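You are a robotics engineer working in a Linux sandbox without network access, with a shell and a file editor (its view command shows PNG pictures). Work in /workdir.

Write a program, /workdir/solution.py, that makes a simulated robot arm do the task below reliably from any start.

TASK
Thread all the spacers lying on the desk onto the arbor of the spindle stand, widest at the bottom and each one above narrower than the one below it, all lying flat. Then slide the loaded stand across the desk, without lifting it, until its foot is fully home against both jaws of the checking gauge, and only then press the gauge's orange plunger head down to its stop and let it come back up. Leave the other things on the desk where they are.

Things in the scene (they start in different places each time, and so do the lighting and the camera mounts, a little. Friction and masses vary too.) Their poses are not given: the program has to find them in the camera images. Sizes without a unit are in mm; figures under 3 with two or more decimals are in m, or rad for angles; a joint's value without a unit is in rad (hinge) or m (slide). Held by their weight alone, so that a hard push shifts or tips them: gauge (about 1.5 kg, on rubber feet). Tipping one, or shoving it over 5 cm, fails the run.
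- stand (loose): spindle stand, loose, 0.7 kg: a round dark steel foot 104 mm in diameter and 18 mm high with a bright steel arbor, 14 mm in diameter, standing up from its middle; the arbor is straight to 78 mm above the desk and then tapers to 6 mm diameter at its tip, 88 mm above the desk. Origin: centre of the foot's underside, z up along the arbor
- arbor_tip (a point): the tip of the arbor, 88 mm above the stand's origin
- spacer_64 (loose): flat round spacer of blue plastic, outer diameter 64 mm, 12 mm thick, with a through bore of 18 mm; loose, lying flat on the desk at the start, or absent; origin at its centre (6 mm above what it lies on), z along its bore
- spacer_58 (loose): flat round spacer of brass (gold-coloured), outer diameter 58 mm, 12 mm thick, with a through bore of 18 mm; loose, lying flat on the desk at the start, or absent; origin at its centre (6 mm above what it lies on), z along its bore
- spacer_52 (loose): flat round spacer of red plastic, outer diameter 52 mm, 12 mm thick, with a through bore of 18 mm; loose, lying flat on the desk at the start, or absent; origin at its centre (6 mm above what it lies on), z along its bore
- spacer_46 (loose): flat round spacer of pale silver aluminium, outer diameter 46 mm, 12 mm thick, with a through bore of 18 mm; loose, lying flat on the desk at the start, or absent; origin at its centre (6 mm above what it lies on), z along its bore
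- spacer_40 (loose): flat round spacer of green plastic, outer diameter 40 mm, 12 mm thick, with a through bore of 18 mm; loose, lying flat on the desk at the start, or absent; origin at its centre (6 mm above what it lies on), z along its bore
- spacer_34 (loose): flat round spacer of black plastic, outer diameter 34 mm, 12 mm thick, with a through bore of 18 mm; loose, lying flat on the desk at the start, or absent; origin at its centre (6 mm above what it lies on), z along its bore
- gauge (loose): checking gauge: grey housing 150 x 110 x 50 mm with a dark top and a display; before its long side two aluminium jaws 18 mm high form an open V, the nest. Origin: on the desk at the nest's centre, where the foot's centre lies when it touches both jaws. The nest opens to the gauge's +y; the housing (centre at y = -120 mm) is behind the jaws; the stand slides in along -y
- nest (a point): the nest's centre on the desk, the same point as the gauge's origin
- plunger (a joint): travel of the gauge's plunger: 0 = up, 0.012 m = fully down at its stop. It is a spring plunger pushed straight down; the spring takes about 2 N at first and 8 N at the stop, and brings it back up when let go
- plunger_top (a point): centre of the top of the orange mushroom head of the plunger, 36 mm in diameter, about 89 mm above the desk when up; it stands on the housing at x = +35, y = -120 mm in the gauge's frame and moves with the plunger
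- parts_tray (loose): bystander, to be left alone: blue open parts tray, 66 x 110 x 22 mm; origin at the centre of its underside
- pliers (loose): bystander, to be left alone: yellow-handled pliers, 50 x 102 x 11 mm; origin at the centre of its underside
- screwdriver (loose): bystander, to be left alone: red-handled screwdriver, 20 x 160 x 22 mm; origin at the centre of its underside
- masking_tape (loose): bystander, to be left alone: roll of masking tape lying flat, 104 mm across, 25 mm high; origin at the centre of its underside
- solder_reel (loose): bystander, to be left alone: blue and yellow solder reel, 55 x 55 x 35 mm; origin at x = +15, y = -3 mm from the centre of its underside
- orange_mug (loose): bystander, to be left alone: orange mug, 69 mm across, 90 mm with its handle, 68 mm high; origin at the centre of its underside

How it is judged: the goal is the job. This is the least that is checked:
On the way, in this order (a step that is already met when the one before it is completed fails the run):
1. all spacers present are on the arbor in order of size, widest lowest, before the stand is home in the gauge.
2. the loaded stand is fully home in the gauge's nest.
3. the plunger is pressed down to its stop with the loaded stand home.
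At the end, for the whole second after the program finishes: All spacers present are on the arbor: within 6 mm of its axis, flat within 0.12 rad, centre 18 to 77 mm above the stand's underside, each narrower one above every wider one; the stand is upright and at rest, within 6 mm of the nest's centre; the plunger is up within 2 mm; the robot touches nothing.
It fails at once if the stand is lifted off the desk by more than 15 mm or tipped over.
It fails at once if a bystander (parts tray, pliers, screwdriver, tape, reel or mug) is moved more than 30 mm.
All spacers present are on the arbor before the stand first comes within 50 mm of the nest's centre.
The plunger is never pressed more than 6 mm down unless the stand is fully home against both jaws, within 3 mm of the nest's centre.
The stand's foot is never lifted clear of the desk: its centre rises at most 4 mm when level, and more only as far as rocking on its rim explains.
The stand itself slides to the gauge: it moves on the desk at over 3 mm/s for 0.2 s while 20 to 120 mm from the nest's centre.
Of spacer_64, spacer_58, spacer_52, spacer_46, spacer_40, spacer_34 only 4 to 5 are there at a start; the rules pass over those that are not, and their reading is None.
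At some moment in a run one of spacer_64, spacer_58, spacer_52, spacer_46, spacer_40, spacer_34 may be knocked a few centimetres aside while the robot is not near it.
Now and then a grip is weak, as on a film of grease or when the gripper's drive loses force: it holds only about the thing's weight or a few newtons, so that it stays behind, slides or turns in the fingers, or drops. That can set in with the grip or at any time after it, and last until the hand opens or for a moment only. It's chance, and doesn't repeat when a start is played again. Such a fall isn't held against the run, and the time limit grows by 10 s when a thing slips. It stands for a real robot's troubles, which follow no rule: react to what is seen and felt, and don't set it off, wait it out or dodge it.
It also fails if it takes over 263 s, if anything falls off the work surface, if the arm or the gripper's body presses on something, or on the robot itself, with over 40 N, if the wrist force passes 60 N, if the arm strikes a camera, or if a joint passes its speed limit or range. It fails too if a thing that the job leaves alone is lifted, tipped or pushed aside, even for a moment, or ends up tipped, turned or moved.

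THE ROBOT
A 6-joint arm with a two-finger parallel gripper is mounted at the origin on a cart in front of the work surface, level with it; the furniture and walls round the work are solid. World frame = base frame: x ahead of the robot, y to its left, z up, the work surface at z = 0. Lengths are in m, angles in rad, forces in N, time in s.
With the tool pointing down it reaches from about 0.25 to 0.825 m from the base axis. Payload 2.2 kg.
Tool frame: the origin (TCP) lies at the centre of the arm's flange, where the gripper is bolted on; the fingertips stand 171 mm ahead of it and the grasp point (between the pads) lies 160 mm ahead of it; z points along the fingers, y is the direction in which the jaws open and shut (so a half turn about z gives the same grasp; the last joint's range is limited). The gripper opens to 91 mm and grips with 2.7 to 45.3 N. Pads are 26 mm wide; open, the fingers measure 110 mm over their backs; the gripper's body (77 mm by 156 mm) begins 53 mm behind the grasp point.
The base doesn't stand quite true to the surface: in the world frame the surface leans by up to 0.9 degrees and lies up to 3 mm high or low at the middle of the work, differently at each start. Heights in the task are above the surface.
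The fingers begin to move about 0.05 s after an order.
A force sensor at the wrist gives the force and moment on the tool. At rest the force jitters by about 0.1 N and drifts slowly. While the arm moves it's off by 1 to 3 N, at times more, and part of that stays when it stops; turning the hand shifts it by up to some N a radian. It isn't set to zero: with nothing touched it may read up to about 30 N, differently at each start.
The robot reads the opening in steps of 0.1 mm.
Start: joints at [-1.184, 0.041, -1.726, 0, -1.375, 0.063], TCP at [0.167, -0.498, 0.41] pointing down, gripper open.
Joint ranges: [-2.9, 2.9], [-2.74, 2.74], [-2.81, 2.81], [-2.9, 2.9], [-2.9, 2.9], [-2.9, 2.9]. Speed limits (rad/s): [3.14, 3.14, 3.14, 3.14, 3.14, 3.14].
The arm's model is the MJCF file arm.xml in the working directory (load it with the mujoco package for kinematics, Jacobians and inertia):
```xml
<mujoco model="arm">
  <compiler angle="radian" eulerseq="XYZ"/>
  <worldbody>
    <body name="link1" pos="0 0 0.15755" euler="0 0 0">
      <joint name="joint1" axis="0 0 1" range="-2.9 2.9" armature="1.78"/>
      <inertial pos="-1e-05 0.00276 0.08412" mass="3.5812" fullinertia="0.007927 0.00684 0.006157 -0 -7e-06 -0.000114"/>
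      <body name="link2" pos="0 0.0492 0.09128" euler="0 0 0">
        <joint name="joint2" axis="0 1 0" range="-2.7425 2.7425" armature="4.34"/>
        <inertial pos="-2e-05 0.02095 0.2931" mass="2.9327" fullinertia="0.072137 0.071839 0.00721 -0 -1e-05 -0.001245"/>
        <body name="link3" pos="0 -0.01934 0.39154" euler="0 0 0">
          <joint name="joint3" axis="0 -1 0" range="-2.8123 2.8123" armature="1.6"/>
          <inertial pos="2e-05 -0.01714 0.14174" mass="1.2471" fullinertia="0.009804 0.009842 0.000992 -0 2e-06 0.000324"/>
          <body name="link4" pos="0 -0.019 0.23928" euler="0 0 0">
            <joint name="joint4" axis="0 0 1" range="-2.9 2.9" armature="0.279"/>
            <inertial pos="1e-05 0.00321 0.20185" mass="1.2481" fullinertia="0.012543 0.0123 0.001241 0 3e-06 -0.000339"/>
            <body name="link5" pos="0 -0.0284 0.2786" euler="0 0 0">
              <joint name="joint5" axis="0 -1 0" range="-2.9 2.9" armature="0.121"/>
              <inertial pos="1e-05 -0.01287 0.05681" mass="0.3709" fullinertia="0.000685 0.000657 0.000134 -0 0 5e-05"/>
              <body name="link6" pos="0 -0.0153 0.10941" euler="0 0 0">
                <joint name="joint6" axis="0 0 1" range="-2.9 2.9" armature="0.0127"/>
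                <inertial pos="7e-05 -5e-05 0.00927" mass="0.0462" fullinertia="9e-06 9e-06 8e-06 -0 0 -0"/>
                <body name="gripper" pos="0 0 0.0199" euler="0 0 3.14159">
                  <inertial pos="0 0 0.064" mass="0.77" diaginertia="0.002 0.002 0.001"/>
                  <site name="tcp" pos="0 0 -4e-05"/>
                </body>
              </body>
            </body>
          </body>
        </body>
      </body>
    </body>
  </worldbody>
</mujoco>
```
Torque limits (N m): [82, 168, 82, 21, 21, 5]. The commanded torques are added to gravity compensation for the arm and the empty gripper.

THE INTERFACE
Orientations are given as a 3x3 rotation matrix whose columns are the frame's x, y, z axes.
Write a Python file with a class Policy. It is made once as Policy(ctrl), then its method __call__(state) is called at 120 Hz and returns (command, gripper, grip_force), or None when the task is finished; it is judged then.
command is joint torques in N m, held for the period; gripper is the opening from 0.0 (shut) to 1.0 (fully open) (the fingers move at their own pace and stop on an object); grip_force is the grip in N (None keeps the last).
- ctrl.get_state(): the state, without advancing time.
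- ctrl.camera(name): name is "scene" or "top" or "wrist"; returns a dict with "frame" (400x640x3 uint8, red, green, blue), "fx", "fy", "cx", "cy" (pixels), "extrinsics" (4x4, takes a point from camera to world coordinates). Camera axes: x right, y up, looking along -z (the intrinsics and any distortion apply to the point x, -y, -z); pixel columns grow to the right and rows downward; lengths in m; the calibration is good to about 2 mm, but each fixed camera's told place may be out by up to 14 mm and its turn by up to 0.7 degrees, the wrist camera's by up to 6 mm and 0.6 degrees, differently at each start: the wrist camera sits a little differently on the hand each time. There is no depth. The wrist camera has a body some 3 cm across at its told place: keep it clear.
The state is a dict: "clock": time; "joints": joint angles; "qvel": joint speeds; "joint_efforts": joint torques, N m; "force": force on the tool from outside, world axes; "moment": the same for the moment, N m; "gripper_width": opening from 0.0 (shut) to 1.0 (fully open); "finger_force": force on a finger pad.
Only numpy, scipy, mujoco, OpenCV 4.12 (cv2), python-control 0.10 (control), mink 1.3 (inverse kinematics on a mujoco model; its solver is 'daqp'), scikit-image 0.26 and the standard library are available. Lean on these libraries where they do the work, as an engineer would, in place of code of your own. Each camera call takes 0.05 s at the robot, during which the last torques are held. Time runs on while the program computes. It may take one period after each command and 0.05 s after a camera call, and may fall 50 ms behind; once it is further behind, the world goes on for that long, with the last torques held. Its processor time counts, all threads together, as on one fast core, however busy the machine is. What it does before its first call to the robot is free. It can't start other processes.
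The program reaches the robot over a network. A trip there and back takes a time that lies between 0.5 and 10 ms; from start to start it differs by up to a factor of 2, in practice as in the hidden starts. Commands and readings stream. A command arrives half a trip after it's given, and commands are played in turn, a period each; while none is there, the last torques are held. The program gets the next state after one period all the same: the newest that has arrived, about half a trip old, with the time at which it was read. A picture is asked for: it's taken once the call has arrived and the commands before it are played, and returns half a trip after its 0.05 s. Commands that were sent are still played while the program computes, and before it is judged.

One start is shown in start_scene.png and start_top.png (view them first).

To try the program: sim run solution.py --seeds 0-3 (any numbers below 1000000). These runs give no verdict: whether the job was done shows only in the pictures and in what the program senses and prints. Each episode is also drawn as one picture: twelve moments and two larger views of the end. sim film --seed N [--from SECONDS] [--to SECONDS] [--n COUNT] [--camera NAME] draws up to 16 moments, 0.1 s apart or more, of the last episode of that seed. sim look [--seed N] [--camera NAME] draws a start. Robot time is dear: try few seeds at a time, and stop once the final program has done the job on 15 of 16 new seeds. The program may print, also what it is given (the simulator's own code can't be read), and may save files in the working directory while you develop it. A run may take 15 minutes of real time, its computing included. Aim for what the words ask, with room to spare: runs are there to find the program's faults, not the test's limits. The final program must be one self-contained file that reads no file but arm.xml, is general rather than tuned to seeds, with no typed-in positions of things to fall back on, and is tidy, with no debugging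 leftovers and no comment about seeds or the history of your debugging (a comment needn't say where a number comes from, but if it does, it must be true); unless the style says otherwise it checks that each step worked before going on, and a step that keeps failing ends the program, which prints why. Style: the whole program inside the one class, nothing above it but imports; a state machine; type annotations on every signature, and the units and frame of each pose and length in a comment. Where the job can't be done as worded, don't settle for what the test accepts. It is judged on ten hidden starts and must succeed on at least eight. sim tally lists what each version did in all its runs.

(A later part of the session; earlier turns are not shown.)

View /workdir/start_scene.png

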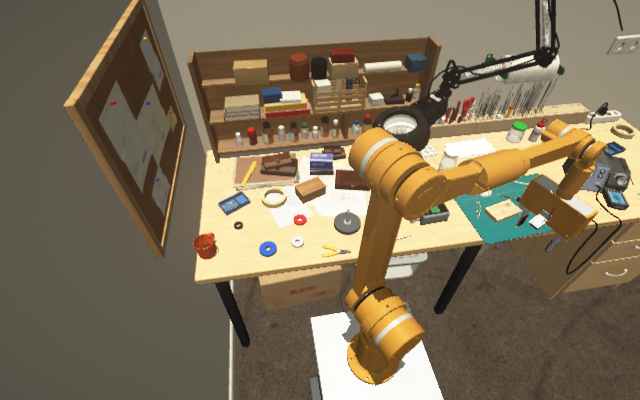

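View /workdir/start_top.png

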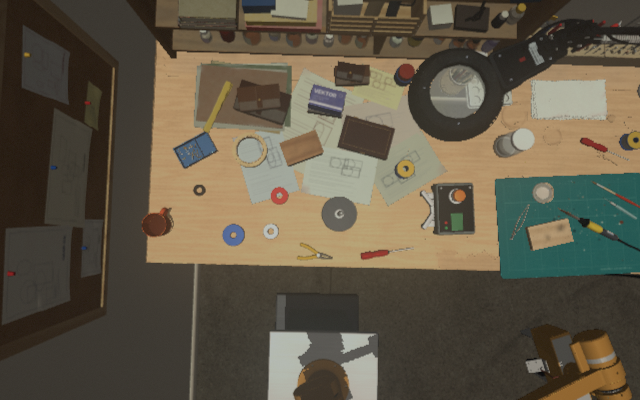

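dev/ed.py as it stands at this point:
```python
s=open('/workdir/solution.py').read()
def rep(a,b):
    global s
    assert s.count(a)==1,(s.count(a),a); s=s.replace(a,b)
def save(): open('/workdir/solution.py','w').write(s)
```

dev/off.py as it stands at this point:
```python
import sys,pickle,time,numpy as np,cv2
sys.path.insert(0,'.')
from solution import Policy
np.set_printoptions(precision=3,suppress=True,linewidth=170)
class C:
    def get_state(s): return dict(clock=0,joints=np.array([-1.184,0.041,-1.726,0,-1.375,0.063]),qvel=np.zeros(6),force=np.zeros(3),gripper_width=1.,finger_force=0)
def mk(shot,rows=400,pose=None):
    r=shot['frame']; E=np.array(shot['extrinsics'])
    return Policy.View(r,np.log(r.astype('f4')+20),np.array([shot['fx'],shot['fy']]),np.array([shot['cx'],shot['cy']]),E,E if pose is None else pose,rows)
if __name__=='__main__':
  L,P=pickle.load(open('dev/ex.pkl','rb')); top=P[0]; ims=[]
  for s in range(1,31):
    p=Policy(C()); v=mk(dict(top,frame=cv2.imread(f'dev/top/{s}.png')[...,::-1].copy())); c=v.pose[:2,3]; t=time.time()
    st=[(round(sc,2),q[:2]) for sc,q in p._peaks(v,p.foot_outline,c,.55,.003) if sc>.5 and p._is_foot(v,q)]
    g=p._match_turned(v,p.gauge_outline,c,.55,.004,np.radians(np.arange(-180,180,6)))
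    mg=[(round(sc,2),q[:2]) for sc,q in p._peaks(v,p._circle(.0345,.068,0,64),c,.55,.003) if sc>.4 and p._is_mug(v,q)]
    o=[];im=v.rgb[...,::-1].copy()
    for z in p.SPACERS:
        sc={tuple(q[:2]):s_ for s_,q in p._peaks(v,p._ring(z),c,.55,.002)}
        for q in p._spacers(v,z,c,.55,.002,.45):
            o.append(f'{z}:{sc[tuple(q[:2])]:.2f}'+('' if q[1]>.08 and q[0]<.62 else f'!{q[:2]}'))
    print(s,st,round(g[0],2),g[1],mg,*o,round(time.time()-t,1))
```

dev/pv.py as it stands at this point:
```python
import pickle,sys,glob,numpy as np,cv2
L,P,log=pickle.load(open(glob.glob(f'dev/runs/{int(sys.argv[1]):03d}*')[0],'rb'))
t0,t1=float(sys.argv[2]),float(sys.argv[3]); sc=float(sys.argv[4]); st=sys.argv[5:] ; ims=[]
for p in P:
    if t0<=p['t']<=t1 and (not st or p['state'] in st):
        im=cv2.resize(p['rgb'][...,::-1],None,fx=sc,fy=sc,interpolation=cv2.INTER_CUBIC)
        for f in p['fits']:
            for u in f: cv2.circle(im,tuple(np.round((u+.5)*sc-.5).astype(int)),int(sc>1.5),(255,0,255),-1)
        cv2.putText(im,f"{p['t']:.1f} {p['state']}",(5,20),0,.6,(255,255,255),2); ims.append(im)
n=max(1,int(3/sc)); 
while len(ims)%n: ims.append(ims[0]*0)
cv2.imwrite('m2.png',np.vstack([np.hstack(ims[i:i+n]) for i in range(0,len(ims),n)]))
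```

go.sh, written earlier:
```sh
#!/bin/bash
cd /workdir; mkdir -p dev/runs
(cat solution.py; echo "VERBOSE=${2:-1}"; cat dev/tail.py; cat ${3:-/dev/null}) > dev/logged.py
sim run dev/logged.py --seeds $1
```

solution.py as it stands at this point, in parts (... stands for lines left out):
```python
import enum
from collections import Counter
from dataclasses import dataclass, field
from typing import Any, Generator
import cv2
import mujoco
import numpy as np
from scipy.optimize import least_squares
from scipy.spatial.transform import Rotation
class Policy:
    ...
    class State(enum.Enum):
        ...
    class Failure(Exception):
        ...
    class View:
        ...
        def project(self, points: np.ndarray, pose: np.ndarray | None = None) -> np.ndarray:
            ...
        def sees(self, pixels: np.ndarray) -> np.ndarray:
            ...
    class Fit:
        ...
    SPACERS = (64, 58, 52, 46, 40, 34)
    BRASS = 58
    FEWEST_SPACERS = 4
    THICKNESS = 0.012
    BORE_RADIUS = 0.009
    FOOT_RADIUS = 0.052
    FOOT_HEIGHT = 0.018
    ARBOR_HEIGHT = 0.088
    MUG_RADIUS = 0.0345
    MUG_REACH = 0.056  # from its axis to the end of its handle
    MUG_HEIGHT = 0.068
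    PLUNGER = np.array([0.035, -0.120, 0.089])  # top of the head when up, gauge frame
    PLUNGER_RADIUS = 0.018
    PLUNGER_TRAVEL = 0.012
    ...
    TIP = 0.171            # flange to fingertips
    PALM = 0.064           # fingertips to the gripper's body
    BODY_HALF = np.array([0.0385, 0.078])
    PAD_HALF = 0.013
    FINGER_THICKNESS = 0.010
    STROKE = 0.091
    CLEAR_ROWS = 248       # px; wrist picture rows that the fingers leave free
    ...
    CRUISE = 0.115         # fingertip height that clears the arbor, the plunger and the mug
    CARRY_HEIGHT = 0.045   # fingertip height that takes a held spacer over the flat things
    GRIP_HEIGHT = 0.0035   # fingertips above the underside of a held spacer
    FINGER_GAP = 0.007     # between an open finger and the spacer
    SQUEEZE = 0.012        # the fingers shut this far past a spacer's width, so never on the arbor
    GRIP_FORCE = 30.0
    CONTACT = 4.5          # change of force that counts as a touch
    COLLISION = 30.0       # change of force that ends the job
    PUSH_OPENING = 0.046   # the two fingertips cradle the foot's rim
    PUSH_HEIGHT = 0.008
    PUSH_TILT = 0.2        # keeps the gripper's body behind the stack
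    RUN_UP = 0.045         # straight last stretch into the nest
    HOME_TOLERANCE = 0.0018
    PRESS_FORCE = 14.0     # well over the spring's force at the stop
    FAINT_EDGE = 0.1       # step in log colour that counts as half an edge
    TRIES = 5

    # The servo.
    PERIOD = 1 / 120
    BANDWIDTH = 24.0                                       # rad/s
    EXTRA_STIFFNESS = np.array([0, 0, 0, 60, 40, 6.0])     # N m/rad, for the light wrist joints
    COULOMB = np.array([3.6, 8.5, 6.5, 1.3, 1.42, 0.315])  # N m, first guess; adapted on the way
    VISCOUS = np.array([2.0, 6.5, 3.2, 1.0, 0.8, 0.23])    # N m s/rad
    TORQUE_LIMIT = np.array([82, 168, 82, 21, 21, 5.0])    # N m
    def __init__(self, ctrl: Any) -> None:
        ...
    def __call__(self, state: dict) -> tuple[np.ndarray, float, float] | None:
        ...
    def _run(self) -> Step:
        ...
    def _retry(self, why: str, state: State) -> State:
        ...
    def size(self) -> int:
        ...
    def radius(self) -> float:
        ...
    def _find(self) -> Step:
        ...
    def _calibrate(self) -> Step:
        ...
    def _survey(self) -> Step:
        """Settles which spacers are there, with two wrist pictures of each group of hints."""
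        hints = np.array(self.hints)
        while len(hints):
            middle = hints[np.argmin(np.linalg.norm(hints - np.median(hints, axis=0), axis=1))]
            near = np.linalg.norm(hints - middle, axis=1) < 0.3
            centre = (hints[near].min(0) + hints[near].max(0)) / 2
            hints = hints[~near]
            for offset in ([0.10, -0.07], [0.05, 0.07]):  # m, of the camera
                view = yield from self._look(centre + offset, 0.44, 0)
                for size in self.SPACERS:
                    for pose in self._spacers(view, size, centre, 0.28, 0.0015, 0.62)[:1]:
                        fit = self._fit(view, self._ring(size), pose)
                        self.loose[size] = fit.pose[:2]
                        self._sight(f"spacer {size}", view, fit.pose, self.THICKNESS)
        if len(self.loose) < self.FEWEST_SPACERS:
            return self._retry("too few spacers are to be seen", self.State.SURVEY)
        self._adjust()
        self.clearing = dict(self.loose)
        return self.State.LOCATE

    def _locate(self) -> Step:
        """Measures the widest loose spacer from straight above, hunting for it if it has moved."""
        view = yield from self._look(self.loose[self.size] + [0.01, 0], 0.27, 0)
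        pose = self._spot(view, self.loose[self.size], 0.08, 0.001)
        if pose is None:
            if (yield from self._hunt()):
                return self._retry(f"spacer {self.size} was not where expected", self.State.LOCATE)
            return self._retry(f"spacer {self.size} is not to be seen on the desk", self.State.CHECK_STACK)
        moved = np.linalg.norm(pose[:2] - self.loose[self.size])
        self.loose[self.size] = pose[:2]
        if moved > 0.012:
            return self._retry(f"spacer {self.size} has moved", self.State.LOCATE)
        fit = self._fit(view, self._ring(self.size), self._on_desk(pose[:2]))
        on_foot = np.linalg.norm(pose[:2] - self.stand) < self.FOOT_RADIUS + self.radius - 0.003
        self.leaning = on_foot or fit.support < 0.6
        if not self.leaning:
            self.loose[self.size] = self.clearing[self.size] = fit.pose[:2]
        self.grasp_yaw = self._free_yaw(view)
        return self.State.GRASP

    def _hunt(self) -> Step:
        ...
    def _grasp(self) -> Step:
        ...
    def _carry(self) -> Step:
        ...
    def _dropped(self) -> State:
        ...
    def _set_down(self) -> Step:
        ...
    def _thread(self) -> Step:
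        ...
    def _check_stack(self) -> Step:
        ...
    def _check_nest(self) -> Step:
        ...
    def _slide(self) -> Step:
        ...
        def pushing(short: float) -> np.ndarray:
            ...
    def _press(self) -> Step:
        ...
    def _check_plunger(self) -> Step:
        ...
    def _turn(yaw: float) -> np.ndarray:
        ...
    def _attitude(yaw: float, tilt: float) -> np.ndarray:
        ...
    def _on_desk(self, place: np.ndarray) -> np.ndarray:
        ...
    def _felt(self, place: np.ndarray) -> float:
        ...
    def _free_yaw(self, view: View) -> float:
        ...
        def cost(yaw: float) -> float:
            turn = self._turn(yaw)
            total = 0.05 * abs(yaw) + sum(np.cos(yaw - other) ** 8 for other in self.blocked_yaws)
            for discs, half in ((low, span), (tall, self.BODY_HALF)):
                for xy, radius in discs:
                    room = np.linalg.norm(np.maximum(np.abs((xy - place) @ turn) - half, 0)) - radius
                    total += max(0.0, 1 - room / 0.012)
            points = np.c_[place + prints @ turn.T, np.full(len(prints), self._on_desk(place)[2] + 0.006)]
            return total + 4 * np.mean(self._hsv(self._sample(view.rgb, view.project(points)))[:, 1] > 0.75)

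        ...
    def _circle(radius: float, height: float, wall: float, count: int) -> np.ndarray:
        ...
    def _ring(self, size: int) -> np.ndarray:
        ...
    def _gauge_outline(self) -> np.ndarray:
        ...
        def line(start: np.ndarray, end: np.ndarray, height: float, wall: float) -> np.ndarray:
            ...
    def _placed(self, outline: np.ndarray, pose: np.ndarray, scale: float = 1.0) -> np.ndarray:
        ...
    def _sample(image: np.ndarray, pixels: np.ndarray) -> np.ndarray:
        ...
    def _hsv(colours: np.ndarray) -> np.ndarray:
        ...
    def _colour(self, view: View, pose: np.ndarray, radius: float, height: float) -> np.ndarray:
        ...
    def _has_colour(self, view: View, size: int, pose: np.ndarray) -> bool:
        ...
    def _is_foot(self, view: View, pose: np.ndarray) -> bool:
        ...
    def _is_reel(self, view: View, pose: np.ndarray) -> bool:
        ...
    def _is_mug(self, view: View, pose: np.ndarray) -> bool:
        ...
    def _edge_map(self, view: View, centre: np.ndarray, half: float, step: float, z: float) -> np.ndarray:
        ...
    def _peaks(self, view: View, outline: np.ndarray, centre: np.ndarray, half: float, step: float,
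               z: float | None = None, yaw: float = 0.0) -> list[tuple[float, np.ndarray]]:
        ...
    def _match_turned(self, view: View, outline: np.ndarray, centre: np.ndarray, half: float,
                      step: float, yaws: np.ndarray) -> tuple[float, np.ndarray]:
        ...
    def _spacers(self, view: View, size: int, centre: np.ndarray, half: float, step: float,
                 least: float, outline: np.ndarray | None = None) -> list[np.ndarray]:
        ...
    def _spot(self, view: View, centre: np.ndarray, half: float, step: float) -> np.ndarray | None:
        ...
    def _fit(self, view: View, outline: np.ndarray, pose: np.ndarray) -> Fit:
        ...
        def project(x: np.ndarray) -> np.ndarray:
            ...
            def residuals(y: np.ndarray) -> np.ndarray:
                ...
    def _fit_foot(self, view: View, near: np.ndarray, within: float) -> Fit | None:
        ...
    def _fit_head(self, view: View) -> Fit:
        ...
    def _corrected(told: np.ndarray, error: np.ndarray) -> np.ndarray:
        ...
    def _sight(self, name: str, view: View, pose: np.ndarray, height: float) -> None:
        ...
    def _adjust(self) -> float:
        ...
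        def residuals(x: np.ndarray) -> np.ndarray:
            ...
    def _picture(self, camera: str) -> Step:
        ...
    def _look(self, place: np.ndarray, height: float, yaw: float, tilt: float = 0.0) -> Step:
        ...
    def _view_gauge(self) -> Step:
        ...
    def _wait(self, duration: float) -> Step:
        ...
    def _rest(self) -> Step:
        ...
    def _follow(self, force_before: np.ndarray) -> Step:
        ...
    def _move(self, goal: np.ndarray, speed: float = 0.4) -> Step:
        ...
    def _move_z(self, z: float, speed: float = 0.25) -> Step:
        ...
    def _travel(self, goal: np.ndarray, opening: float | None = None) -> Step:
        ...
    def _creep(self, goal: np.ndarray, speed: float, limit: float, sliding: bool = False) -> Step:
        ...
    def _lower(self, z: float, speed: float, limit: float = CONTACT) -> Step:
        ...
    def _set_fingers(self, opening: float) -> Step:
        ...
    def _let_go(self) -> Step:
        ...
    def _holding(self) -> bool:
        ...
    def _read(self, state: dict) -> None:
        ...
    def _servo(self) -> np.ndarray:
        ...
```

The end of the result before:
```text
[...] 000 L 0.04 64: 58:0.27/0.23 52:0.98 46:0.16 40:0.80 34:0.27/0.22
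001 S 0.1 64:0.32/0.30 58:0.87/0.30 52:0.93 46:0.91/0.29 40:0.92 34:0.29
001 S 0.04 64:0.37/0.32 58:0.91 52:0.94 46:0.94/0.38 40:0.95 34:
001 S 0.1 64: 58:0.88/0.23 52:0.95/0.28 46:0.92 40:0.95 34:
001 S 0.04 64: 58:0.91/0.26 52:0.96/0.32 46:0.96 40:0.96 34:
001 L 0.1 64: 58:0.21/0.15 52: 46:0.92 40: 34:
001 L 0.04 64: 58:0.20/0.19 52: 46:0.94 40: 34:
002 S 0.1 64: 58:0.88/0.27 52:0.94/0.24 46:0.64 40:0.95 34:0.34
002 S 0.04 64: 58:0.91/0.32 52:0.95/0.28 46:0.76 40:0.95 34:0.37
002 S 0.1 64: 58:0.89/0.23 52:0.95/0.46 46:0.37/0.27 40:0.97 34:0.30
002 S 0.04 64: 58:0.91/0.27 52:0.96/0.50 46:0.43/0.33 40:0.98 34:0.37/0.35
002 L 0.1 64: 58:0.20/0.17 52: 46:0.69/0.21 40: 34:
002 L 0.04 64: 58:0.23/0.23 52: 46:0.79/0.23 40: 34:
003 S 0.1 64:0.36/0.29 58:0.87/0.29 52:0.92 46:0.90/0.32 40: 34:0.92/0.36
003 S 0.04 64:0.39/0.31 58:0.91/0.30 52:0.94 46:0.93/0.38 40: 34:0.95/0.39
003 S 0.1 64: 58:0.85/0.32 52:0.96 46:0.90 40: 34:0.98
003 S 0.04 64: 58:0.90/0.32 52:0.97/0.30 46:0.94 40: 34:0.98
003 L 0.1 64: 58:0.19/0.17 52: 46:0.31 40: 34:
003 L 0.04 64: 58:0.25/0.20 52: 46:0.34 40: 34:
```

```bash
cd /workdir; python - <<'E' && echo EDITED
import sys; sys.path.insert(0,'dev')
from ed import *
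rep("FAINT_EDGE = 0.1 ","FAINT_EDGE = 0.04")
rep("([0.10, -0.07], [0.05, 0.07])","([0.12, -0.09], [0.05, 0], [0.10, 0.07])")
rep("with two wrist pictures","with three wrist pictures")
rep('''        self.grasp_yaw = self._free_yaw(view)
''','''        for size in set(self.loose) - {self.size}:  # a neighbour may have been knocked up against it
            for other in self._spacers(view, size, pose[:2], 0.12, 0.001, 0.65)[:1]:
                self.loose[size] = other[:2]
        self.grasp_yaw = self._free_yaw(view)
''')
rep('''            total = 0.05 * abs(yaw) + sum(np.cos(yaw - other) ** 8 for other in self.blocked_yaws)
''','''            # Other things being equal: little turning, and the camera on the stand's side.
            total = 0.05 * abs(yaw) + 0.1 * (place - self.stand) @ turn[:, 0]
            total += sum(np.cos(yaw - other) ** 8 for other in self.blocked_yaws)
''')
save()
E
OMP_NUM_THREADS=1 python dev/off.py | sed 's/array//g' | cut -c1-260
cat > dev/inj.py <<'E'
_Log=Policy
class Policy(_Log):
    PLAN=PLAN_
    def __call__(s,st):
        r=super().__call__(st)
        if r is None: return r
        if not hasattr(s,'done'): s.done=set(); s.until=-1
        k=s.stacked
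        if k in s.PLAN and k not in s.done and s.state.name in('CARRY','THREAD') and s._holding():
            d=np.linalg.norm(s.tip[:2]-s.stand); lo,zmin=s.PLAN[k]
            if d<lo and s.tip[2]>zmin: s.done.add(k); s.until=s.clock+.3; s.w=s.width+.008; print(f'INJECT {s.clock:.1f} d={d:.3f} z={s.tip[2]:.3f}')
        if s.clock<s.until: return r[0],s.w/s.STROKE,r[2]
        return r
E
(echo "PLAN_={0:(.07,.09),1:(.2,.03),2:(.05,.09)}"; cat dev/inj.py) > dev/i1.py; time dev/go.sh 2,5 1 dev/i1.py | cut -c1-230 | grep -v -e CALIB -e ' FIND'
```

```text
EDITED
1 [(0.96, ([ 0.505, -0.008])), (0.53, ([ 0.895, -0.362]))] 0.85 [ 0.502 -0.213  0.     0.209] [(0.82, ([0.451, 0.511]))] 64:0.96 58:0.85 58:0.84![ 0.628 -0.223] 58:0.53![ 0.568 -0.339] 52:0.96 46:0.46![ 0.468 -0.317] 40:0.94 34:0.96 34:0.54![ 0.508 -0.009] 1.1
2 [(0.92, ([ 0.523, -0.005]))] 0.87 [ 0.482 -0.257  0.    -0.105] [(0.77, ([0.43 , 0.484]))] 64:0.90 58:0.83![ 0.624 -0.203] 58:0.75 52:0.92 52:0.73![ 0.508 -0.397] 52:0.51 46:0.90 34:0.96 34:0.59![ 0.526 -0.003] 1.0
3 [(0.97, ([ 0.478, -0.026])), (0.53, ([ 0.892, -0.062])), (0.53, ([ 0.871, -0.38 ]))] 0.82 [ 0.478 -0.269  0.     0.   ] [(0.78, ([0.43 , 0.478]))] 64:0.91 58:0.82![ 0.618 -0.221] 52:0.93 46:0.89 40:0.95 1.1
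4 [(0.98, ([ 0.493, -0.014])), (0.58, ([ 0.847, -0.359]))] 0.88 [ 0.486 -0.241  0.    -0.105] [(0.76, ([0.409, 0.505]))] 64:0.94 58:0.82![ 0.604 -0.211] 52:0.95 46:0.83 46:0.60 40:0.93 34:0.97 1.1
5 [(0.96, ([ 0.466, -0.017])), (0.56, ([ 0.856, -0.362]))] 0.85 [ 0.506 -0.221  0.    -0.105] [(0.8, ([0.433, 0.496]))] 64:0.95 58:0.81 58:0.77![ 0.61  -0.199] 46:0.62 40:0.93 34:0.97 34:0.64![ 0.468 -0.019] 1.1
6 [(0.94, ([ 0.556, -0.005])), (0.56, ([ 0.856, -0.377])), (0.51, ([ 0.883, -0.065]))] 0.88 [ 0.49  -0.249  0.    -0.105] [(0.76, ([0.451, 0.496]))] 58:0.79 58:0.79![ 0.608 -0.203] 58:0.55![ 0.518 -0.387] 52:0.94 46:0.83 46:0.58 40:0.95 34:0.97 34:0.60![ 0.554
7 [(0.97, ([0.505, 0.025])), (0.57, ([ 0.883, -0.353])), (0.5, ([ 0.904, -0.035]))] 0.89 [ 0.506 -0.205  0.    -0.105] [(0.79, ([0.442, 0.538]))] 64:0.96 58:0.81 58:0.78![ 0.64  -0.199] 58:0.55![ 0.536 -0.341] 46:0.91 46:0.48 46:0.47![ 0.444 -0.293] 40:0.95 34
8 [(0.96, ([ 0.535, -0.014])), (0.58, ([ 0.859, -0.356]))] 0.86 [ 0.478 -0.209  0.     0.105] [(0.78, ([0.412, 0.493]))] 58:0.84![ 0.602 -0.201] 58:0.84 58:0.55![ 0.532 -0.337] 52:0.93 46:0.70 40:0.92 1.0
9 [(0.97, ([ 0.526, -0.011])), (0.58, ([ 0.853, -0.395])), (0.51, ([ 0.472, -0.41 ]))] 0.87 [ 0.498 -0.277  0.     0.105] [(0.79, ([0.436, 0.484])), (0.56, ([0.796, 0.157]))] 64:0.95 64:0.49![0.634 0.391] 58:0.84![ 0.604 -0.225] 58:0.82 58:0.63![ 0.552 -0.407]
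10 [(0.97, ([ 0.514, -0.011])), (0.52, ([ 0.868, -0.341]))] 0.84 [ 0.518 -0.237  0.    -0.105] [(0.8, ([0.43 , 0.514]))] 58:0.80 58:0.79![ 0.63  -0.191] 58:0.53![ 0.544 -0.373] 52:0.94 52:0.69![ 0.54  -0.375] 46:0.48![ 0.454 -0.327] 40:0.94 34:0.96 34:0.56![ 0
11 [(0.96, ([ 0.451, -0.002])), (0.52, ([ 0.835, -0.386]))] 0.91 [ 0.438 -0.257  0.    -0.209] [(0.77, ([0.406, 0.49 ]))] 64:0.94 58:0.81![ 0.596 -0.225] 52:0.94 46:0.51 40:0.91 34:0.92 34:0.75![0.454 0.001] 1.1
12 [(0.96, ([ 0.487, -0.02 ])), (0.54, ([ 0.838, -0.374]))] 0.81 [ 0.47  -0.205  0.    -0.209] [(0.79, ([0.439, 0.514]))] 64:0.91 58:0.84![ 0.602 -0.205] 58:0.78 58:0.52![ 0.482 -0.347] 46:0.84 46:0.57 40:0.95 34:0.96 1.1
13 [(0.95, ([ 0.484, -0.002])), (0.52, ([ 0.91 , -0.062]))] 0.87 [ 0.522 -0.241  0.    -0.105] [(0.8, ([0.427, 0.484]))] 64:0.95 58:0.84 58:0.84![ 0.64  -0.237] 52:0.95 46:0.59 34:0.96 1.1
14 [(0.96, ([ 0.505, -0.014])), (0.5, ([ 0.856, -0.374]))] 0.82 [ 0.486 -0.265  0.     0.209] [(0.81, ([0.418, 0.499]))] 64:0.96 58:0.81 58:0.79![ 0.594 -0.211] 58:0.56![ 0.552 -0.391] 46:0.60 40:0.94 34:0.97 1.1
15 [(0.97, ([ 0.514, -0.041])), (0.53, ([ 0.865, -0.386]))] 0.75 [ 0.502 -0.241  0.    -0.209] [(0.81, ([0.439, 0.508]))] 58:0.78![ 0.616 -0.219] 58:0.75 52:0.96 46:0.78 46:0.56 34:0.97 1.0
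16 [(0.97, ([ 0.523, -0.047])), (0.54, ([ 0.865, -0.38 ]))] 0.86 [ 0.486 -0.253  0.     0.   ] [(0.75, ([0.43 , 0.478]))] 58:0.83![ 0.622 -0.227] 58:0.55![ 0.526 -0.395] 52:0.96 46:0.84 46:0.54 40:0.92 34:0.97 34:0.65![ 0.526 -0.047] 1.1
17 [(0.97, ([ 0.493, -0.026])), (0.51, ([ 0.886, -0.38 ]))] 0.86 [ 0.514 -0.273  0.     0.   ] [(0.78, ([0.433, 0.487]))] 64:0.91 58:0.86![ 0.634 -0.233] 52:0.96 46:0.93 40:0.93 34:0.95 34:0.64![ 0.494 -0.027] 1.1
18 [(0.93, ([ 0.544, -0.023])), (0.56, ([ 0.853, -0.38 ]))] 0.84 [ 0.486 -0.245  0.    -0.209] [(0.73, ([0.439, 0.484]))] 64:0.93 58:0.83![ 0.608 -0.233] 52:0.96 46:0.84 46:0.59 34:0.96 34:0.65![ 0.546 -0.025] 1.1
19 [(0.95, ([0.487, 0.001])), (0.56, ([ 0.877, -0.047])), (0.54, ([ 0.856, -0.359]))] 0.8 [ 0.478 -0.209  0.    -0.105] [(0.76, ([0.415, 0.484]))] 64:0.96 58:0.83![ 0.614 -0.217] 58:0.80 52:0.73![ 0.498 -0.351] 46:0.93 40:0.92 34:0.96 1.1
20 [(0.94, ([ 0.502, -0.023])), (0.55, ([ 0.865, -0.347]))] 0.86 [ 0.482 -0.233  0.     0.   ] [(0.88, ([0.427, 0.508]))] 58:0.82![ 0.62  -0.207] 58:0.81 58:0.48![ 0.522 -0.367] 52:0.92 52:0.57 46:0.91 40:0.90 34:0.59![ 0.502 -0.025] 34:0.59 1.1
21 [(0.96, ([0.496, 0.022]))] 0.84 [ 0.474 -0.225  0.    -0.209] [(0.78, ([0.415, 0.502]))] 58:0.83 58:0.81![ 0.582 -0.191] 58:0.50![ 0.484 -0.359] 52:0.94 40:0.93 34:0.95 34:0.60![0.498 0.019] 1.1
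22 [(0.95, ([0.484, 0.004])), (0.51, ([ 0.856, -0.071]))] 0.85 [ 0.458 -0.261  0.     0.   ] [(0.78, ([0.421, 0.481]))] 64:0.95 64:0.46![0.622 0.395] 58:0.82![ 0.586 -0.217] 58:0.78 52:0.91 46:0.61 40:0.93 34:0.96 1.1
23 [(0.96, ([0.526, 0.019])), (0.51, ([ 0.847, -0.359]))] 0.86 [ 0.494 -0.217  0.    -0.209] [(0.79, ([0.466, 0.52 ])), (0.6, ([0.415, 0.271]))] 64:0.94 58:0.82![ 0.612 -0.201] 58:0.60![ 0.51  -0.353] 58:0.47 52:0.94 52:0.53 46:0.92 40:0.85 34:0.97 34:0.63![0.
24 [(0.97, ([ 0.523, -0.026])), (0.55, ([ 0.88 , -0.392]))] 0.92 [ 0.482 -0.269  0.     0.   ] [(0.77, ([0.439, 0.49 ]))] 64:0.96 58:0.83 58:0.77![ 0.628 -0.237] 58:0.59![ 0.524 -0.407] 46:0.80 46:0.61 34:0.98 1.1
25 [(0.96, ([ 0.466, -0.017])), (0.51, ([ 0.85 , -0.362])), (0.51, ([0.652, 0.4  ]))] 0.86 [ 0.47  -0.257  0.    -0.105] [(0.79, ([0.46 , 0.508])), (0.57, ([0.433, 0.376]))] 58:0.81![ 0.62  -0.213] 58:0.79 58:0.55 58:0.53 52:0.93 52:0.71![ 0.494 -0.397] 46:0.9
26 [(0.95, ([ 0.526, -0.008])), (0.53, ([ 0.847, -0.368])), (0.5, ([ 0.874, -0.053]))] 0.83 [ 0.474 -0.257  0.     0.105] [(0.78, ([0.427, 0.508])), (0.63, ([0.436, 0.481]))] 64:0.94 58:0.86![ 0.616 -0.207] 58:0.78 52:0.91 52:0.71![ 0.522 -0.389] 46:0.59 40:0.
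27 [(0.93, ([0.556, 0.013])), (0.58, ([ 0.853, -0.362])), (0.52, ([ 0.889, -0.05 ]))] 0.86 [ 0.502 -0.237  0.    -0.105] [(0.82, ([0.448, 0.511]))] 58:0.83![ 0.606 -0.203] 58:0.51![ 0.53  -0.375] 52:0.96 46:0.85 40:0.92 34:0.97 34:0.62![0.558 0.011] 1.0
28 [(0.97, ([ 0.469, -0.005])), (0.55, ([ 0.871, -0.347]))] 0.81 [ 0.514 -0.209  0.    -0.209] [(0.84, ([0.418, 0.523]))] 64:0.96 58:0.83![ 0.63  -0.183] 58:0.82 58:0.55![ 0.53  -0.345] 52:0.96 46:0.91 46:0.64 34:0.97 34:0.66![ 0.472 -0.007] 1.1
29 [(0.96, ([ 0.454, -0.041])), (0.53, ([ 0.838, -0.38 ]))] 0.89 [ 0.442 -0.249  0.    -0.105] [(0.78, ([0.409, 0.49 ]))] 64:0.95 58:0.83 58:0.81![ 0.592 -0.223] 52:0.94 46:0.90 1.0
30 [(0.92, ([ 0.541, -0.005])), (0.53, ([ 0.886, -0.077]))] 0.82 [ 0.478 -0.249  0.     0.   ] [(0.81, ([0.454, 0.487]))] 58:0.82 58:0.77![ 0.61  -0.219] 52:0.95 46:0.67 40:0.87 34:0.89 34:0.63![ 0.544 -0.007] 1.1
seed 2: stopped at 96.99 s: the arm or the gripper's body pressed on something with over 40 N (arm wrist1 on pin_board_c0) (96.99 s, 3.98 s of it while the program computed)
  peaks (forces smoothed over 0.04 s; joint_speed as a share of its limit): {'wrist_N': 7.32, 'joint_speed': 0.63}
  printed:
    0.0  
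    14.9 SURVEY err [-2.5016  3.1797  1.9003 -0.5473 -0.366   5.0998] plane [-5.5345  5.9018  7.0239] <64:0.94> [n96 r64 537.5,360.0 s0.991 q1.00] <58:0.88> [n96 r58 545.2,150.3 s0.989 q1.00] <52:0.73> [n96 r52 433.6,154.5 s0.972 
    16.1 LOCATE yaw 0.00 lean False <64:0.98> [n96 r64 538.1,358.2 s0.986 q1.00] <34:0.96>
    20.1 GRASP w 61.9 dz 2.7 ff 30.0
    23.3 CARRY held [0.3826 0.    ] tip [542.2028  90.1567] [n96 r64 542.0,90.3 s0.985 q0.71]
    INJECT 24.2 d=0.069 z=0.104
    24.8 THREAD z 103.3
    25.9 s: spacer 64 is not on the arbor; trying again
    25.9 CHECK_STACK feel 2.6 [n96 r104 543.8,-13.5 s0.990 q0.84] [n64 r64 544.0,-14.1 s0.980 q0.27]
    26.5 s: spacer 64 has moved; trying again
    27.3 LOCATE yaw -1.57 lean True <64:0.78> <64:0.90> [n96 r64 543.8,26.0 s1.057 q1.00]
    33.1 GRASP w 63.9 dz 14.2 ff 30.0
    40.4 s: spacer 64 had to be laid down; trying again
    40.4 SET_DOWN 
    43.0 LOCATE yaw 0.00 lean False <64:0.97> [n96 r64 538.1,358.5 s0.985 q1.00] <34:0.95>
    47.1 GRASP w 61.8 dz -0.4 ff 30.0
    50.3 CARRY held [0.5362 0.    ] tip [542.1264  90.5407] [n96 r64 541.8,90.7 s0.988 q0.72]
    55.5 THREAD z 27.6
    56.9 CHECK_STACK feel 2.6 [n96 r104 543.8,-13.5 s0.990 q0.98] [n64 r64 543.5,-15.3 s0.986 q1.00]
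    58.0 LOCATE yaw 0.00 lean False <58:0.92> [n96 r58 545.2,150.4 s0.983 q1.00]
    62.1 GRASP w 56.7 dz -0.6 ff 30.0
    INJECT 62.4 d=0.164 z=0.031
    62.6 s: spacer 58 slipped from the fingers; trying again
    62.6 CARRY held [0.2423 0.    ] tip [545.3108 150.3128]
    63.9 LOCATE yaw 0.00 lean False <58:0.92> [n96 r58 545.4,141.7 s0.983 q0.99]
    68.1 GRASP w 56.7 dz -0.6 ff 30.0
    69.3 CARRY held [0.3376 0.    ] tip [544.9163  87.4437] [n96 r58 544.9,87.6 s0.986 q0.74]
    74.2 THREAD z 35.1
    75.6 CHECK_STACK feel 2.3 [n96 r104 543.9,-13.6 s0.992 q0.98] [n64 r58 543.6,-13.7 s0.991 q1.00]
    76.8 LOCATE yaw 0.00 lean False <52:0.98> [n96 r52 433.2,154.7 s0.980 q1.00]
    80.9 GRASP w 51.2 dz 0.4 ff 30.0
    82.5 CARRY held [0.0875 0.    ] tip [490.045   68.4808] [n96 r52 489.6,68.5 s0.979 q0.69]
    INJECT 83.5 d=0.050 z=0.103
    86.1 THREAD z 77.3
    87.2 s: spacer 52 is not on the arbor; trying again
    87.2 CHECK_STACK feel 2.4 [n96 r104 543.9,-13.6 s0.992 q0.98] [n64 r52 544.4,-13.6 s1.037 q0.86]
    94.4 s: spacer 52 was not where expected; trying again
seed 5: ran (142.2 s, 12.32 s of it while the program computed)
  peaks (forces smoothed over 0.04 s; joint_speed as a share of its limit): {'wrist_N': 7.85, 'joint_speed': 0.63}
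  printed:
    0.0  
    15.0 SURVEY err [-1.7532 -4.9753  1.0659 -1.3796  1.5629  7.4142] plane [-9.8632  9.3829  9.6341] <64:0.66> [n96 r64 436.7,274.3 s0.984 q0.62] <58:0.87> [n96 r58 554.7,271.5 s1.002 q0.96] <40:0.75> [n96 r40 437.4,369.8 s0.987 
    16.6 LOCATE yaw 0.00 lean False <64:0.97> [n96 r64 438.2,274.1 s0.994 q1.00] <40:0.94>
    20.3 GRASP w 62.2 dz 5.7 ff 30.0
    22.9 CARRY held [0.2838 0.    ] tip [475.4733  71.3375] [n96 r64 475.8,70.7 s0.980 q0.69]
    INJECT 23.8 d=0.069 z=0.104
    24.4 THREAD z 103.5
    25.5 s: spacer 64 is not on the arbor; trying again
    25.5 CHECK_STACK feel 5.3 [n96 r104 495.0,-30.9 s0.997 q0.97] [n64 r64 494.1,-29.6 s1.009 q0.22]
    27.4 s: spacer 64 was not where expected; trying again
    28.5 LOCATE yaw 1.05 lean True <64:0.90> <64:0.96> [n96 r64 530.4,36.8 s1.013 q0.96]
    35.4 GRASP w 64.0 dz -3.8 ff 30.0
    42.1 s: spacer 64 had to be laid down; trying again
    42.1 SET_DOWN 
    44.4 LOCATE yaw 0.00 lean False <64:0.97> [n96 r64 437.8,273.6 s0.992 q1.00] <40:0.95>
    48.5 GRASP w 62.9 dz -0.2 ff 30.0
    51.1 CARRY held [0.1891 0.    ] tip [475.2957  71.3139] [n96 r64 473.9,70.2 s1.002 q0.69]
    56.3 THREAD z 27.6
    57.7 CHECK_STACK feel 5.3 [n96 r104 495.0,-30.9 s0.997 q0.97] [n64 r64 494.6,-32.2 s0.993 q1.00]
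    59.4 LOCATE yaw 0.52 lean False <58:0.91> [n96 r58 555.3,270.9 s0.997 q0.95] <34:0.98>
    63.9 GRASP w 56.1 dz -1.0 ff 30.0
    INJECT 65.3 d=0.200 z=0.046
    66.3 s: spacer 58 slipped from the fingers; trying again
    66.3 CARRY held [0.1662 0.096 ] tip [514.651   68.2779]
    67.9 s: spacer 58 has moved; trying again
    68.6 LOCATE yaw 0.00 lean False <58:0.92> <58:0.92> [n96 r58 533.6,132.7 s0.994 q0.99]
    72.8 GRASP w 56.1 dz -1.2 ff 30.0
    74.2 CARRY held [0.3114 0.    ] tip [518.2668  67.4402] [n96 r58 517.5,66.4 s0.998 q0.71]
    79.1 THREAD z 35.0
    80.5 CHECK_STACK feel 4.6 [n96 r104 495.0,-31.0 s0.999 q0.99] [n64 r58 495.1,-31.3 s0.996 q1.00]
    82.7 LOCATE yaw -1.22 lean False <40:0.96> [n96 r40 437.1,369.6 s0.983 q1.00]
    87.5 GRASP w 39.0 dz -0.5 ff 30.0
    91.1 CARRY held [-0.0734  0.2016] tip [481.568   60.2702] [n96 r40 480.0,61.1 s0.987 q0.70]
    INJECT 92.0 d=0.049 z=0.103
    94.6 THREAD z 77.3
    95.8 s: spacer 40 is not on the arbor; trying again
    95.8 CHECK_STACK feel 4.6 [n96 r104 494.8,-31.0 s0.998 q1.00] [n64 r40 494.4,-31.3 s0.992 q0.16]
    105.5 s: spacer 40 is not to be seen on the desk; trying again
    105.5 LOCATE yaw -1.22 lean False
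    107.8 s: spacer 40 is not on the arbor; trying again
    107.8 CHECK_STACK feel 4.6 [n96 r104 495.0,-31.0 s0.998 q0.98] [n64 r40 496.0,-30.6 s1.012 q0.16]
    116.6 s: spacer 40 is not to be seen on the desk; trying again
    116.6 LOCATE yaw -1.22 lean False
    118.8 s: spacer 40 is not on the arbor; trying again
    118.8 CHECK_STACK feel 4.6 [n96 r104 495.0,-30.9 s0.999 q0.96] [n64 r40 495.4,-30.8 s0.989 q0.16]
    127.6 s: spacer 40 is not to be seen on the desk; trying again
    127.6 LOCATE yaw -1.22 lean False
    129.8 s: spacer 40 is not on the arbor; trying again
    129.8 CHECK_STACK feel 4.6 [n96 r104 495.0,-31.0 s0.998 q0.95] [n64 r40 496.0,-29.9 s1.021 q0.17]
    138.5 s: spacer 40 is not to be seen on the desk; trying again
    138.5 LOCATE yaw -1.22 lean False
    Stopped in CHECK_STACK: spacer 40 is not on the arbor (5 times)
    140.9 CHECK_STACK feel 4.6 [n96 r104 495.0,-30.9 s0.999 q0.99] [n64 r40 496.3,-30.2 s1.005 q0.17]
    dev/runs/004_439762.pkl [1.0067 1.0739 1.0756 0.8665 1.0341 1.0002]
seed 2 drawn, picture: /workdir/pics/film_8_2.png
seed 5 drawn, picture: /workdir/pics/film_8_5.png
2 run

real	3m20.183s
user	0m0.042s
sys	0m0.007s
```

```bash
cd /workdir; sim film --seed 2 --from 83.4 --to 97 --n 12 --camera top; sim film --seed 5 --from 91.9 --to 96 --n 12 --camera top; python dev/pv.py 4 95 106 1; ls pics | tail -5
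```

View /workdir/m2.png

View /workdir/pics/film_8_2.png

```text
picture: /workdir/pics/part_0_2.png
picture: /workdir/pics/part_1_5.png
look_7.png
look_8.png
look_9.png
part_0_2.png
part_1_5.png
```

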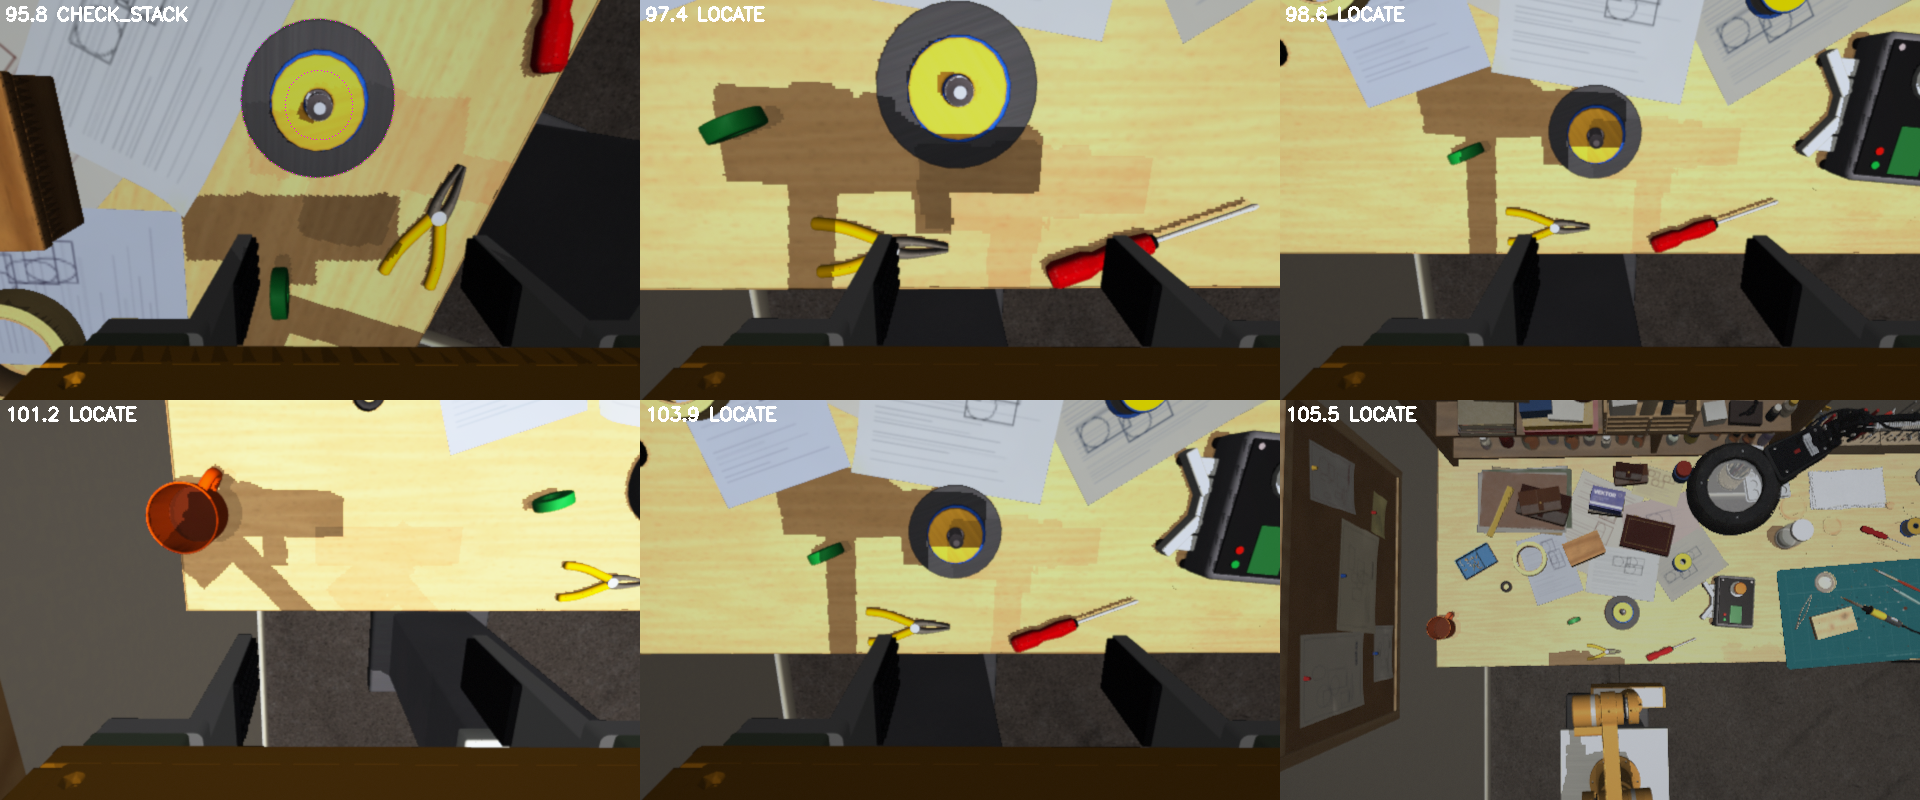

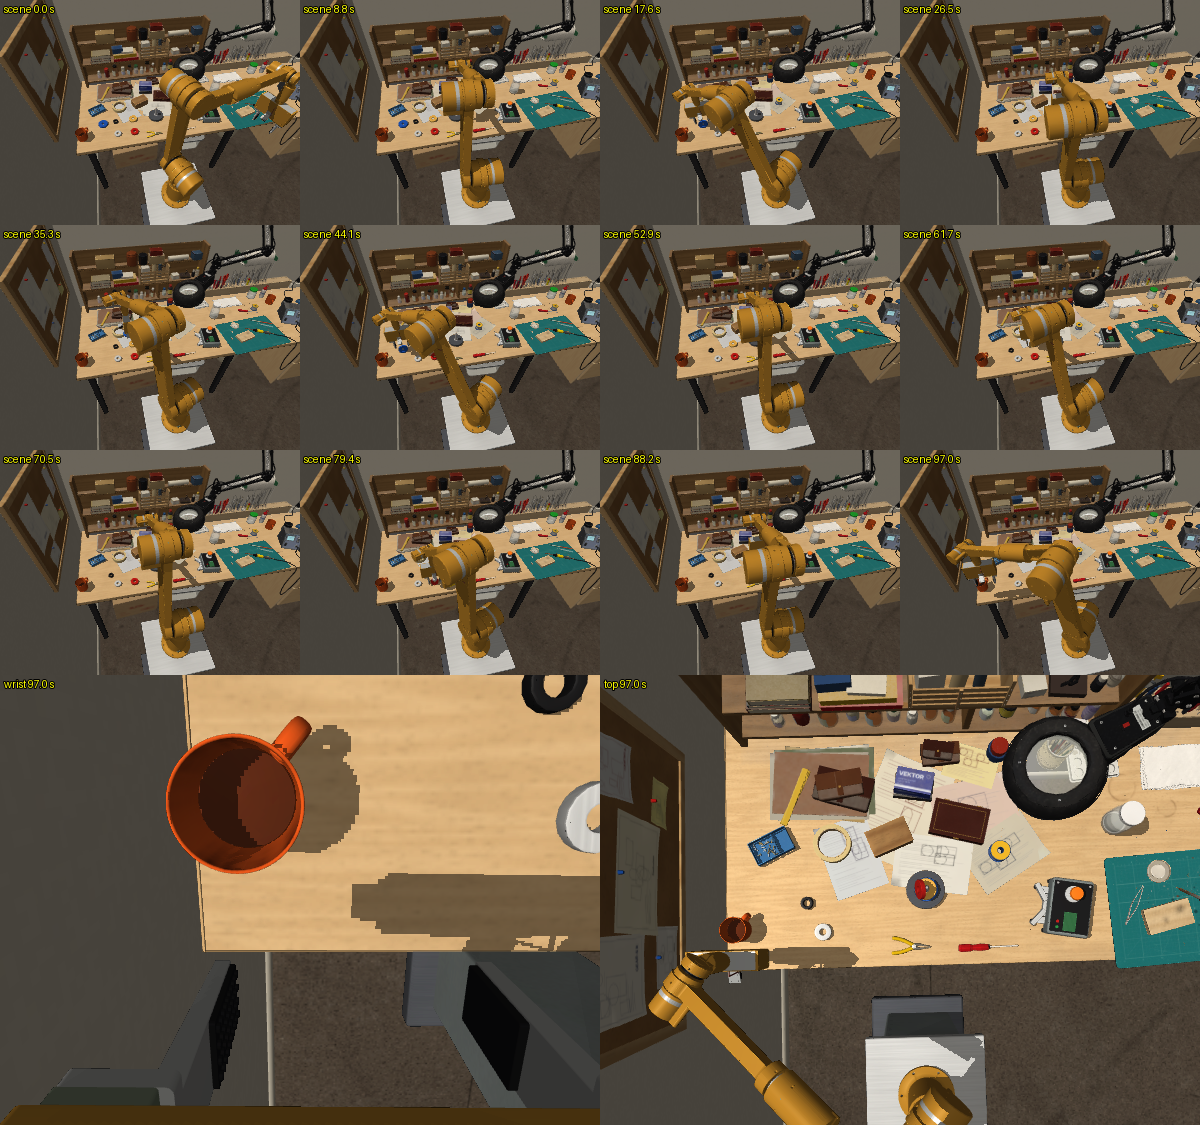

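View /workdir/pics/part_0_2.png

```bash
cd /workdir; sim film --seed 2 --from 83.4 --to 88.2 --n 12 --camera wrist; python -c "
import pickle,glob,numpy as np
for f in sorted(glob.glob('dev/runs/*')):
  L,P,log=pickle.load(open(f,'rb')); print(f,L[:,7].max(), L[L[:,7].argmax(),6:9])"
```

View /workdir/pics/part_2_2.png

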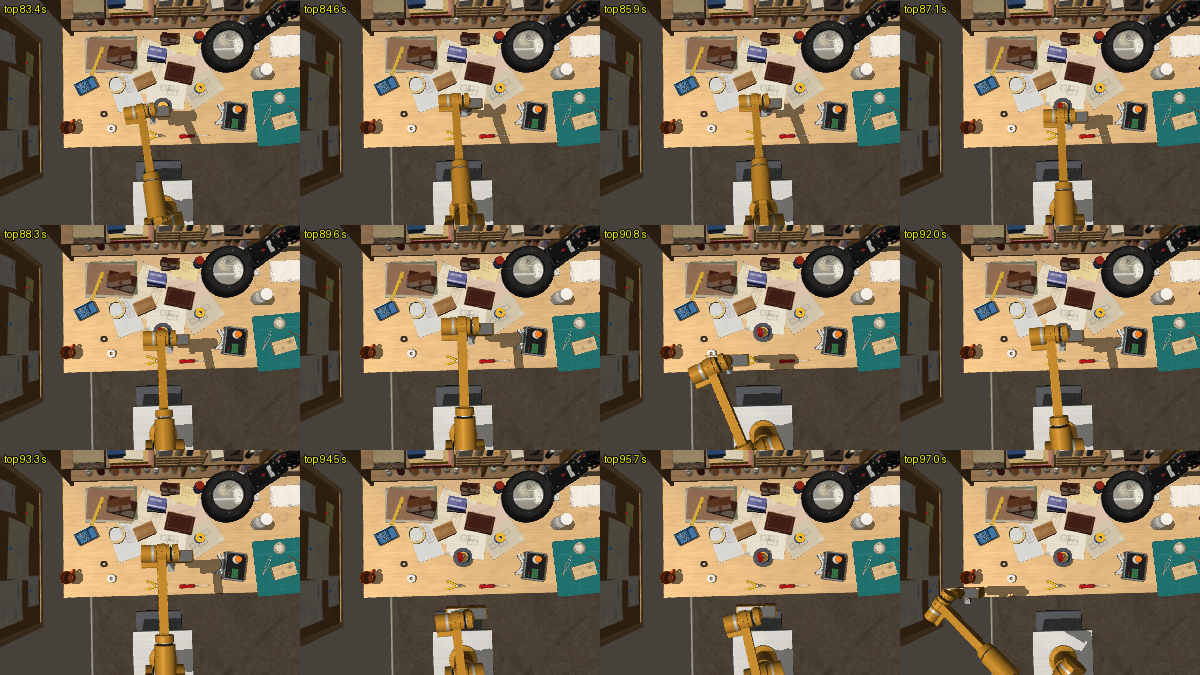

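```text
picture: /workdir/pics/part_2_2.png
dev/runs/000_475826.pkl 0.4275002742194689 [0.39006428 0.42750027 0.02194459]
dev/runs/001_456954.pkl 0.3578603646672382 [0.56318496 0.35786036 0.0017442 ]
dev/runs/002_445433.pkl 0.3732792871473425 [0.43303045 0.37327929 0.00290447]
dev/runs/003_443533.pkl 0.3794244424153019 [0.54328456 0.37942444 0.02190369]
dev/runs/004_439762.pkl 0.36990818264101655 [0.43759895 0.36990818 0.00606701]
```

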